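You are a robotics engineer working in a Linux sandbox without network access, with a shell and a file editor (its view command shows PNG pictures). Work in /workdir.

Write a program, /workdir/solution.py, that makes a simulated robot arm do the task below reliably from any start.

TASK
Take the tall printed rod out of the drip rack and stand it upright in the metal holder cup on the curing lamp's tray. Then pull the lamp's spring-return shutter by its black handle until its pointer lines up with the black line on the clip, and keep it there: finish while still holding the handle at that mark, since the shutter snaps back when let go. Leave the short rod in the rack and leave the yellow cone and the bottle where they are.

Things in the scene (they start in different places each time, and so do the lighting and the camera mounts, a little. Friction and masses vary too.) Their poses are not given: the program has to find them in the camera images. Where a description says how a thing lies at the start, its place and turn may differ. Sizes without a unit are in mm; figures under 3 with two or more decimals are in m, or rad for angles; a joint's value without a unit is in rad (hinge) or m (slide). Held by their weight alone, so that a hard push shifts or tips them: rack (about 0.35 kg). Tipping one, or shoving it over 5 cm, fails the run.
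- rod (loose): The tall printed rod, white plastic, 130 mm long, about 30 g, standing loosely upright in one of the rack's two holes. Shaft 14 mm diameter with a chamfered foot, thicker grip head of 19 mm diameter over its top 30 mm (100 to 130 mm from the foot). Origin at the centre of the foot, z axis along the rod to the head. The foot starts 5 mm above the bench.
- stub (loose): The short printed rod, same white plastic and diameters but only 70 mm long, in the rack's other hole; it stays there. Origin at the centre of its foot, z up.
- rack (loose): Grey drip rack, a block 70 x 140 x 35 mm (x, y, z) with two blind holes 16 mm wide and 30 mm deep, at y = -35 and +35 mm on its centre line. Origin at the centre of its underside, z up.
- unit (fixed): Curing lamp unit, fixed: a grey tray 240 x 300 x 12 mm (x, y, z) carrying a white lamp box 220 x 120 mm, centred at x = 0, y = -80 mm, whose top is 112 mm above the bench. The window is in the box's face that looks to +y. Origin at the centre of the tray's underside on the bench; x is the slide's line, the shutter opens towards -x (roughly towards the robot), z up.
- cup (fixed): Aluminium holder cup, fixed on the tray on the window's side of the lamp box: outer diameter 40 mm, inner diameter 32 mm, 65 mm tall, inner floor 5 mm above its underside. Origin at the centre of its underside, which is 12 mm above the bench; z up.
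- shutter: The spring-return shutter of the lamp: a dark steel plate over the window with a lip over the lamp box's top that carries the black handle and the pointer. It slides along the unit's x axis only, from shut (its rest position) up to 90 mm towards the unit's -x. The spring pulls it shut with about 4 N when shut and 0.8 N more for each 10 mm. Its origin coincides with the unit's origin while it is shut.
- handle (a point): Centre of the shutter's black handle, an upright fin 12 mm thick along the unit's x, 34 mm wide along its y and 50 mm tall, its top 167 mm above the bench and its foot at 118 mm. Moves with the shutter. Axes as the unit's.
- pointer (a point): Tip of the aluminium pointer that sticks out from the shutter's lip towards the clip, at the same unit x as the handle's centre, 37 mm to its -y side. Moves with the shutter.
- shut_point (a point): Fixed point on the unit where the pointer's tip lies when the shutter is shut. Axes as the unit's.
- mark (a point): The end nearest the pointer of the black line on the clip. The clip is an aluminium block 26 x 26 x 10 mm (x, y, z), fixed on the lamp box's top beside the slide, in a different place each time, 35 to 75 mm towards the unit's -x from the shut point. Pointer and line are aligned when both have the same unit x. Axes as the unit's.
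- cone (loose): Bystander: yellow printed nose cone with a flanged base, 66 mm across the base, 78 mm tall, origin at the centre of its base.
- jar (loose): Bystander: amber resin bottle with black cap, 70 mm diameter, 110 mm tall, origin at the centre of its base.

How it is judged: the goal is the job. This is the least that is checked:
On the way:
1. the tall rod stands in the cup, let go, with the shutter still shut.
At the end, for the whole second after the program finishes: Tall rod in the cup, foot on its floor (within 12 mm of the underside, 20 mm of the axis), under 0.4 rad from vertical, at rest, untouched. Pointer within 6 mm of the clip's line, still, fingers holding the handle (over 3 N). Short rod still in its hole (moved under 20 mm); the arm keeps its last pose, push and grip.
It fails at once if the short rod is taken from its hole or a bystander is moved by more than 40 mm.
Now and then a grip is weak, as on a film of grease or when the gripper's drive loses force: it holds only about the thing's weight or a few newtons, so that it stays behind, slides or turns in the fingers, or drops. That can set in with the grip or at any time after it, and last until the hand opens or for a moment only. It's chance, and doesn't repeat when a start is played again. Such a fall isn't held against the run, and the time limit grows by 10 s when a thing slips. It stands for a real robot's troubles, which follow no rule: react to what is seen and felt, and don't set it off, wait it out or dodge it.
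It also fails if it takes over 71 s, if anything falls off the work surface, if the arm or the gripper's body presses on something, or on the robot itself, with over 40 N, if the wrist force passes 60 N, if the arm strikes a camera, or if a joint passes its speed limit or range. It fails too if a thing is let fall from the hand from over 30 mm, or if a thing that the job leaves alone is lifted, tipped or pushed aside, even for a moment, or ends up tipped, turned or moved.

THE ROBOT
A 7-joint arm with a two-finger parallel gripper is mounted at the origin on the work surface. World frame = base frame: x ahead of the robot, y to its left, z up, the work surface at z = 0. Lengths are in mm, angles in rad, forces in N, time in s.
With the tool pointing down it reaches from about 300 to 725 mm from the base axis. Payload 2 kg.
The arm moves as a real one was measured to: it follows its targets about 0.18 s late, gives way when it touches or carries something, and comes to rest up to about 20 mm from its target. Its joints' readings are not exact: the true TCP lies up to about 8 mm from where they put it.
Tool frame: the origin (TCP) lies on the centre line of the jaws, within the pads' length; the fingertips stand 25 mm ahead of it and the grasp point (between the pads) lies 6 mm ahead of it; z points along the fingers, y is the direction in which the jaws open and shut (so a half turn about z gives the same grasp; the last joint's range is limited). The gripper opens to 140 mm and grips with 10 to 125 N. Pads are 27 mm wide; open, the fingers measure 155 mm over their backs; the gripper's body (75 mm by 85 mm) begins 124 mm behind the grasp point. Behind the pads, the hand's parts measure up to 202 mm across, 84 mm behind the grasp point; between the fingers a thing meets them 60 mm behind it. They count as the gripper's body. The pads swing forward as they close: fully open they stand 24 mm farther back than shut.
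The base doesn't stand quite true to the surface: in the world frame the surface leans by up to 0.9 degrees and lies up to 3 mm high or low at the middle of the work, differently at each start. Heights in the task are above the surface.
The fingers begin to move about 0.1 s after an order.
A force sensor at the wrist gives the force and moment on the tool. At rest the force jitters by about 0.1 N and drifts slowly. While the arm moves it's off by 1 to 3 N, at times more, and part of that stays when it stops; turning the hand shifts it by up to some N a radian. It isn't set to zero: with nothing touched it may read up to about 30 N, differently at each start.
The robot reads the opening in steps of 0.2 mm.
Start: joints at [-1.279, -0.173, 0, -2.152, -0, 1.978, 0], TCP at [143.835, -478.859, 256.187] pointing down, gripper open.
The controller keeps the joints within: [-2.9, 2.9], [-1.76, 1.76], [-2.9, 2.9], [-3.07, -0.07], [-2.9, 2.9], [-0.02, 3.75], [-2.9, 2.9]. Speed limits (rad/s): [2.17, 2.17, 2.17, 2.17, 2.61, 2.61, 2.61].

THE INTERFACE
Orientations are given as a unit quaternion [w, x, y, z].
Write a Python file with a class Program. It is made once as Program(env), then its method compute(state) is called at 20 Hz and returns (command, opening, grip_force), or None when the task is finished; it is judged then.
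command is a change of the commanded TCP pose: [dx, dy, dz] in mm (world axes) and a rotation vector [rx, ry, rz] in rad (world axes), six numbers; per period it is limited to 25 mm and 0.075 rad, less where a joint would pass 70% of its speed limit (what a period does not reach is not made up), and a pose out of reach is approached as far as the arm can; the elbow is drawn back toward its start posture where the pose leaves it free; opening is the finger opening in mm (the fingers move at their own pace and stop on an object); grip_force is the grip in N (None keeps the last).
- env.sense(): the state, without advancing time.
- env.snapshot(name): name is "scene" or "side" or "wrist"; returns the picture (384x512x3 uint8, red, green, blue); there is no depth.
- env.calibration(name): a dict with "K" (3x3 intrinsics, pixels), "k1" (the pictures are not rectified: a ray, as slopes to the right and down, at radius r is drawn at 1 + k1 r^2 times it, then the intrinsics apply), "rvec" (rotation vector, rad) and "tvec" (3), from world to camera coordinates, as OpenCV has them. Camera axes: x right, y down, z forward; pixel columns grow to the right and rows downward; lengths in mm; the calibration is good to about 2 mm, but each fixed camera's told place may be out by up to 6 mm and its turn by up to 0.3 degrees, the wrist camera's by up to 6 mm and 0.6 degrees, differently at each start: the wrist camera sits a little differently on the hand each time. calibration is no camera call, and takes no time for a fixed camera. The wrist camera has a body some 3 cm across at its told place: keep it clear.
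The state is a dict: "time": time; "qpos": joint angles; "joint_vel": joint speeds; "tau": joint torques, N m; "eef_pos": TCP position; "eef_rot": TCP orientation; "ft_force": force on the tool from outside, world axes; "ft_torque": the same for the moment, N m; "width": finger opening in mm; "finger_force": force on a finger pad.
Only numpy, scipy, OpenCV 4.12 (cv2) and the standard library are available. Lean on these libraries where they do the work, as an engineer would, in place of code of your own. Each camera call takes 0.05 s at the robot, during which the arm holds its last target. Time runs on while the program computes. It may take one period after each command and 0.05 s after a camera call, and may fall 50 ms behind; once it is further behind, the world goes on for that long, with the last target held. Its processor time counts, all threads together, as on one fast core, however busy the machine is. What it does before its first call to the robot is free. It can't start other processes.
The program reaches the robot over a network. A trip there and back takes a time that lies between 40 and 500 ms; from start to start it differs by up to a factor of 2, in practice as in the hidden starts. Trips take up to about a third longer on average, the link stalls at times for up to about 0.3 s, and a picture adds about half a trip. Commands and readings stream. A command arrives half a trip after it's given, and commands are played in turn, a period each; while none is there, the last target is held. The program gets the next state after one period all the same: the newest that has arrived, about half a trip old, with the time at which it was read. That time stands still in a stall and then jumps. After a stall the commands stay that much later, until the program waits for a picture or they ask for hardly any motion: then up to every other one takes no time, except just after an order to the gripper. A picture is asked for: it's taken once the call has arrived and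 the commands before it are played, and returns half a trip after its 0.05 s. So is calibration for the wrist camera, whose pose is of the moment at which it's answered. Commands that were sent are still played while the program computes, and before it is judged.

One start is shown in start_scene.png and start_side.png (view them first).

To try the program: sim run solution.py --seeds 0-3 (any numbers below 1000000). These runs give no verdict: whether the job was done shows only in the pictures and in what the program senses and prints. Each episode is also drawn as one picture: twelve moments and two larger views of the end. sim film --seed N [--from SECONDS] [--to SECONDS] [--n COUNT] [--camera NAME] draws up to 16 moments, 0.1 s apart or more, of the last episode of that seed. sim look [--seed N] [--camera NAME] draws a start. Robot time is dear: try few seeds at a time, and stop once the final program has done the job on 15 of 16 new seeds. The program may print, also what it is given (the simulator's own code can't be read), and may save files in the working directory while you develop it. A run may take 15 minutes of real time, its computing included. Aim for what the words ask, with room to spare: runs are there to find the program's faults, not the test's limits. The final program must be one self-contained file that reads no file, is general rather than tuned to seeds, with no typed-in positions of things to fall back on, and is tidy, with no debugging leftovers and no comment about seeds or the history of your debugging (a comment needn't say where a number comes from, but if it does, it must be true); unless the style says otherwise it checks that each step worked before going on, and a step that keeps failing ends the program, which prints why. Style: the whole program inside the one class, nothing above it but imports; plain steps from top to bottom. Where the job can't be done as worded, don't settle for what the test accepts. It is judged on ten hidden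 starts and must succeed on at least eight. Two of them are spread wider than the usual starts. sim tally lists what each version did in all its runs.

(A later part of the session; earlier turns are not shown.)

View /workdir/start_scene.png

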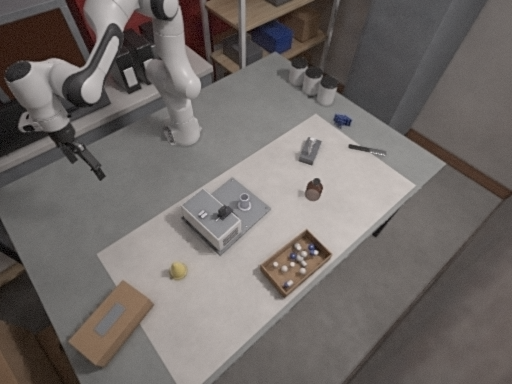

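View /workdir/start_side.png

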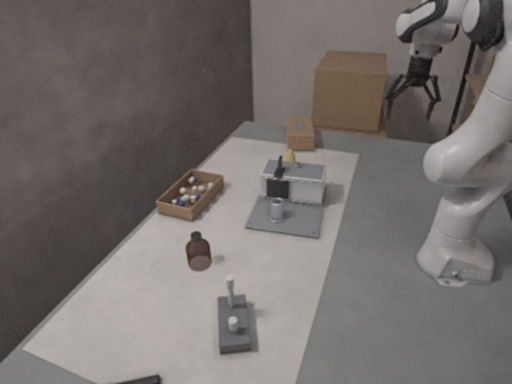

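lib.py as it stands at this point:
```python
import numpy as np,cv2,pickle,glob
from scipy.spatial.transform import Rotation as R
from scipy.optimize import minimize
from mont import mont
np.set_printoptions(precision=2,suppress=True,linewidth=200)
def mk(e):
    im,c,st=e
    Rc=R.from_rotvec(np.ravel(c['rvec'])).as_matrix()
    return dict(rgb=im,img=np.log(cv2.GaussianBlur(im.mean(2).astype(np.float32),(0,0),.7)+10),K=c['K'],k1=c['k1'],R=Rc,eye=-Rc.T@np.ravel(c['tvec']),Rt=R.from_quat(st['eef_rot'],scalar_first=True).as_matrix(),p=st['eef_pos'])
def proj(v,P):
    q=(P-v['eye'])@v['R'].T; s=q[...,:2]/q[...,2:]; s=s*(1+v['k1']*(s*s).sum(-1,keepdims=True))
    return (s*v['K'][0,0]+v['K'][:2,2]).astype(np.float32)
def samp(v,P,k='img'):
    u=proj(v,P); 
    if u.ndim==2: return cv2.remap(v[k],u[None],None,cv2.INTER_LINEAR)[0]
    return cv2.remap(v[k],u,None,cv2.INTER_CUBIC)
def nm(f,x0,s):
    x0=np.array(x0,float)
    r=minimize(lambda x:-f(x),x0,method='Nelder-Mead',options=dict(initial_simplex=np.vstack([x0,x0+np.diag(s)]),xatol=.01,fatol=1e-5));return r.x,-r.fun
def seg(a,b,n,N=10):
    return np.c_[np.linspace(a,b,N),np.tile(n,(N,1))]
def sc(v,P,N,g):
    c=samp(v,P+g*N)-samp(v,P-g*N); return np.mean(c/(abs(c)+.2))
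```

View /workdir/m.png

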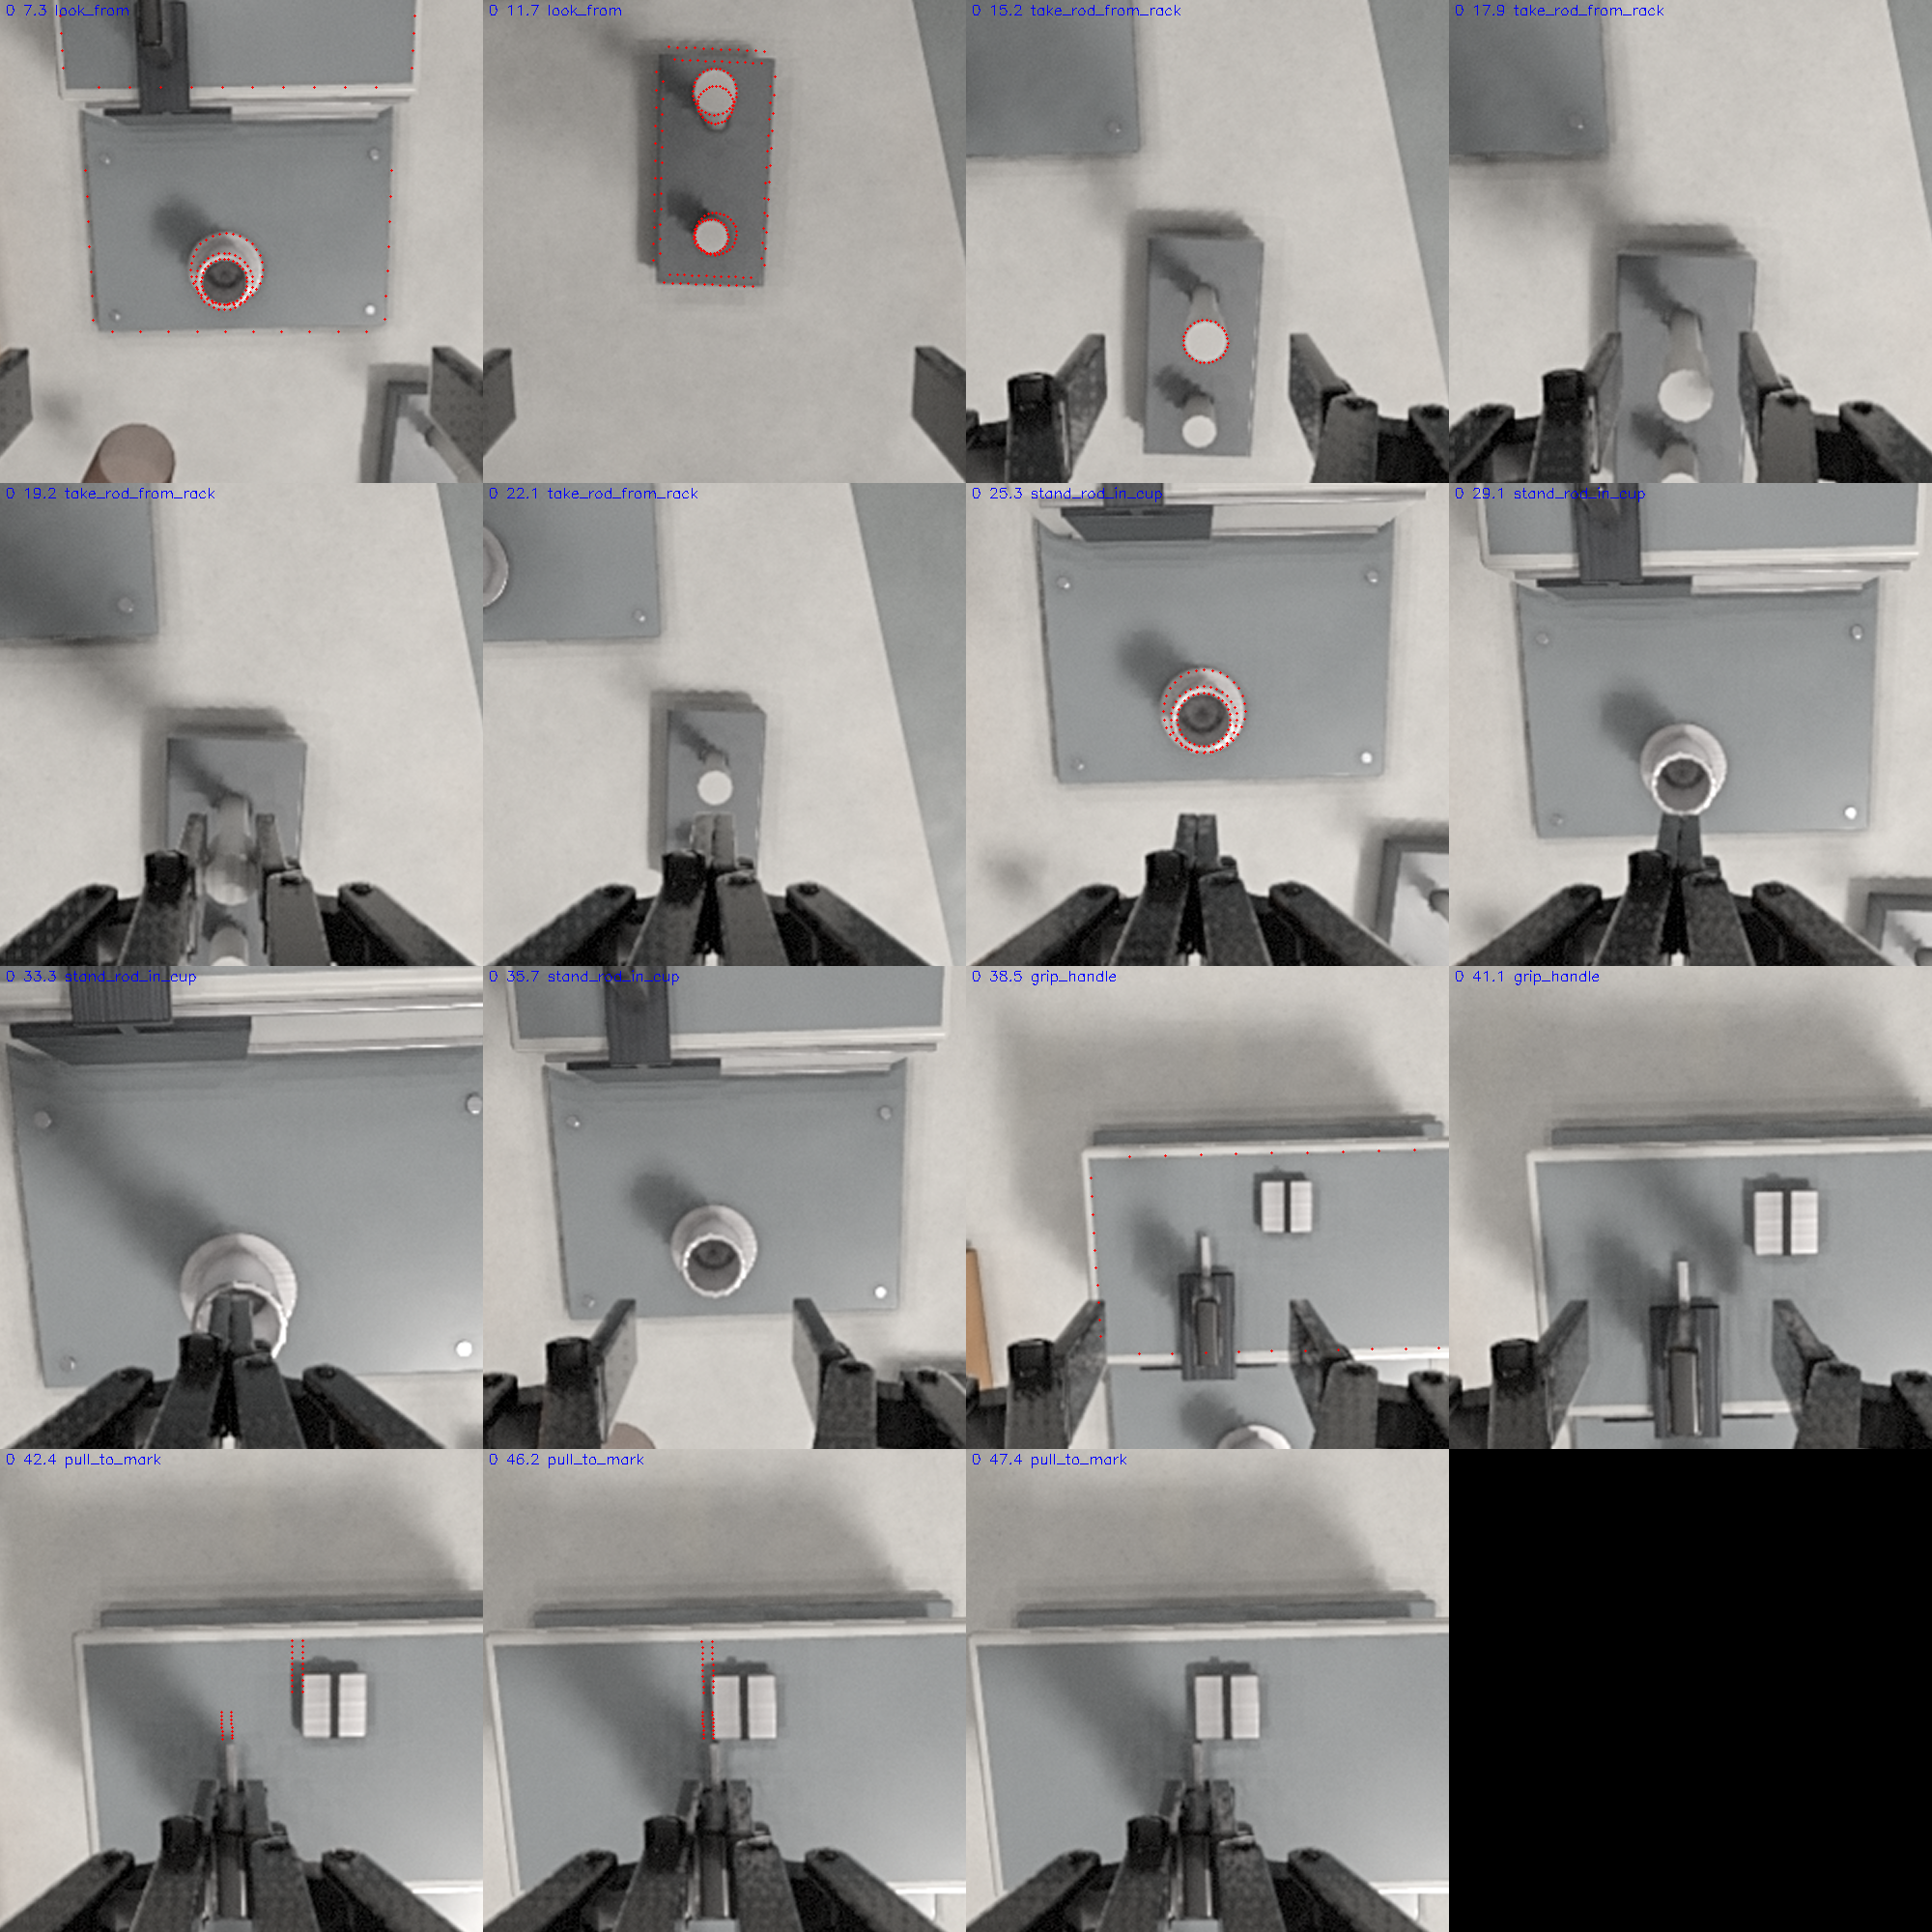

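```bash
cd /workdir; cat > v.py <<'E'
from lib import *
from scipy.optimize import nnls
from types import SimpleNamespace as NS
L=pickle.load(open('data/r0.pkl','rb'))
T=np.array([l[0]['time'] for l in L['log']]);C=np.array([l[1]+l[3][:3] for l in L['log']]);X=np.array([l[0]['eef_pos'] for l in L['log']])
for ax in range(3):
    ks=[k for k in range(30,len(T)) if T[k]-T[k-14]<.8]
    A=np.array([[C[k-j,ax]-C[k-j-3,ax] for j in range(1,16)] for k in ks]); b=np.array([X[k,ax]-X[k-3,ax] for k in ks])
    w=nnls(A,b)[0]; print(w,w.sum(),(w*np.arange(1,16)).sum()/w.sum())
print(np.array([l[0]['joint_vel'] for l in L['log'] if 10.4<l[0]['time']<11]).round(3).tolist())
print([l['st']['time'] for l in L['looks'][:3]])
def V(l): return dict(rgb=l['rgb'],img=np.log(cv2.GaussianBlur(l['rgb'].mean(2).astype(np.float32),(0,0),.7)+10),K=l['K'],k1=l['k1'],R=l['axes'],eye=l['eye'])
def rect(a,b,z): return np.vstack([seg([-a+5,-80+s*b,z],[a-5,-80+s*b,z],[0,s,0],40) for s in (1,-1)]+[seg([s*a,-80-b+5,z],[s*a,-85+b,z],[s,0,0],20) for s in (1,-1)])
tray=np.vstack([seg([-110,150,12],[110,150,12],[0,1,0],30)]+[seg([s*120,20,12],[s*120,140,12],[s,0,0],20) for s in (1,-1)])
ims=[]
for i in (3,13,14):
  v=V(L['looks'][i]); m=np.vstack([rect(104,54,112)]+[tray]*(i==3))
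  def f(x,g):
      r=R.from_rotvec([0,0,x[3]]); return sc(v,r.apply(m[:,:3])+x[:3],r.apply(m[:,3:]),g)
  best=[]
  for k in range(8):
    x=np.array([551,-35,3,-.25])+np.random.randn(4)*[2,2,4,.02]
    for g in (2,1): x,s=nm(lambda x:f(x,g),x,[2,2,2,.02])
    best.append((s,x))
  s,x=max(best,key=lambda a:a[0]); print(i,x,s,R.from_rotvec([0,0,-x[3]]).apply(v['eye']-x[:3]))
  r=R.from_rotvec([0,0,x[3]]).as_matrix()
  for z in (112,122,167):
    X,Y=np.meshgrid(np.arange(-130,130,.4),np.arange(-160,0,.4))
    im=samp(v,np.stack([X,Y,X*0+z],-1)@r.T+x[:3],'rgb')[...,::-1].copy()
    for a in range(-120,121,20):
      for b in range(-160,1,20): cv2.circle(im,(int((a+130)/.4),int((b+160)/.4)),1+(a==0 or b==-80),(0,0,255),-1)
    ims.append(im)
cv2.imwrite('m.png',mont(ims,3))
# FK check
DH=[(0,333,0),(0,0,-1),(0,316,1),(82.5,0,1),(-82.5,384,-1),(0,0,1),(88,0,1)]
for l in L['log'][::200]:
  M=np.eye(4)
  for (a,d,al),q in zip(DH,l[0]['qpos']):
    A=np.eye(4);A[:3,:3]=R.from_euler('XZ',[al*np.pi/2,q]).as_matrix();A[:3,3]=[a,0,0]+A[:3,2]*d;M=M@A
  print(M[:3,:3].T@(l[0]['eef_pos']-M[:3,3]),(R.from_matrix(M[:3,:3]).inv()*R.from_quat(l[0]['eef_rot'],scalar_first=True)).as_rotvec(),l[0]['qpos'])
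E
python3 v.py
```

View /workdir/m.png

```text
[0.   0.   0.   0.   0.   0.   0.5  0.48 0.   0.   0.   0.   0.   0.   0.  ] 0.9746800127566424 7.491295399847107
[0.   0.   0.   0.03 0.   0.7  0.33 0.   0.   0.   0.   0.   0.   0.   0.  ] 1.0534747866589504 6.263551731402094
[0.   0.   0.   0.   0.   0.   0.86 0.16 0.   0.   0.   0.   0.   0.   0.  ] 1.023545438772182 7.155634612474524
[[0.054, 0.003, -0.053, 0.004, -0.001, 0.001, 0.0], [0.054, -0.001, -0.057, -0.001, -0.001, 0.001, 0.001], [0.051, 0.0, -0.053, -0.0, 0.001, 0.002, -0.001], [0.056, -0.004, -0.052, -0.0, -0.001, 0.001, 0.004], [0.047, -0.001, -0.048, -0.001, -0.004, -0.001, 0.0], [0.045, 0.001, -0.05, 0.002, -0.0, -0.0, -0.001], [0.045, -0.002, -0.05, -0.0, 0.004, -0.001, 0.002], [0.042, 0.0, -0.046, -0.002, -0.002, -0.005, 0.002], [0.046, -0.001, -0.041, 0.001, 0.002, -0.002, -0.002], [0.044, 0.002, -0.046, -0.004, 0.0, 0.002, 0.004], [0.04, -0.0, -0.044, -0.003, -0.001, -0.002, -0.001], [0.04, 0.001, -0.043, 0.001, 0.001, 0.001, 0.001]]
[0.25, 0.4333, 0.6333]
3 [554.68 -36.66   7.02  -0.26] 0.2805655896663666 [ -2.78  33.13 483.37]
13 [550.76 -35.09   3.59  -0.24] 0.4276527464389801 [  41.13 -137.26  422.52]
14 [550.5  -32.79   3.72  -0.24] 0.4045892655849457 [  38.07 -138.19  357.03]
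[ -0.    -0.   325.87] [ 0. -0. -0.] [-1.28 -0.17  0.   -2.15 -0.    1.98  0.  ]
[  0.    -0.   325.87] [ 0.  0. -0.] [ 0.5   0.14  0.12 -1.87 -0.03  2.01 -0.67]
[  0.    -0.   325.87] [ 0.  0. -0.] [ 0.47 -0.13  0.   -2.09  0.    1.97 -0.83]
[  0.    -0.   325.87] [0. 0. 0.] [ 0.12  0.24 -0.02 -2.01  0.    2.25 -1.21]
[  0.    -0.   325.87] [-0.  0.  0.] [-0.17  0.08 -0.02 -2.11  0.01  2.2  -1.51]
```

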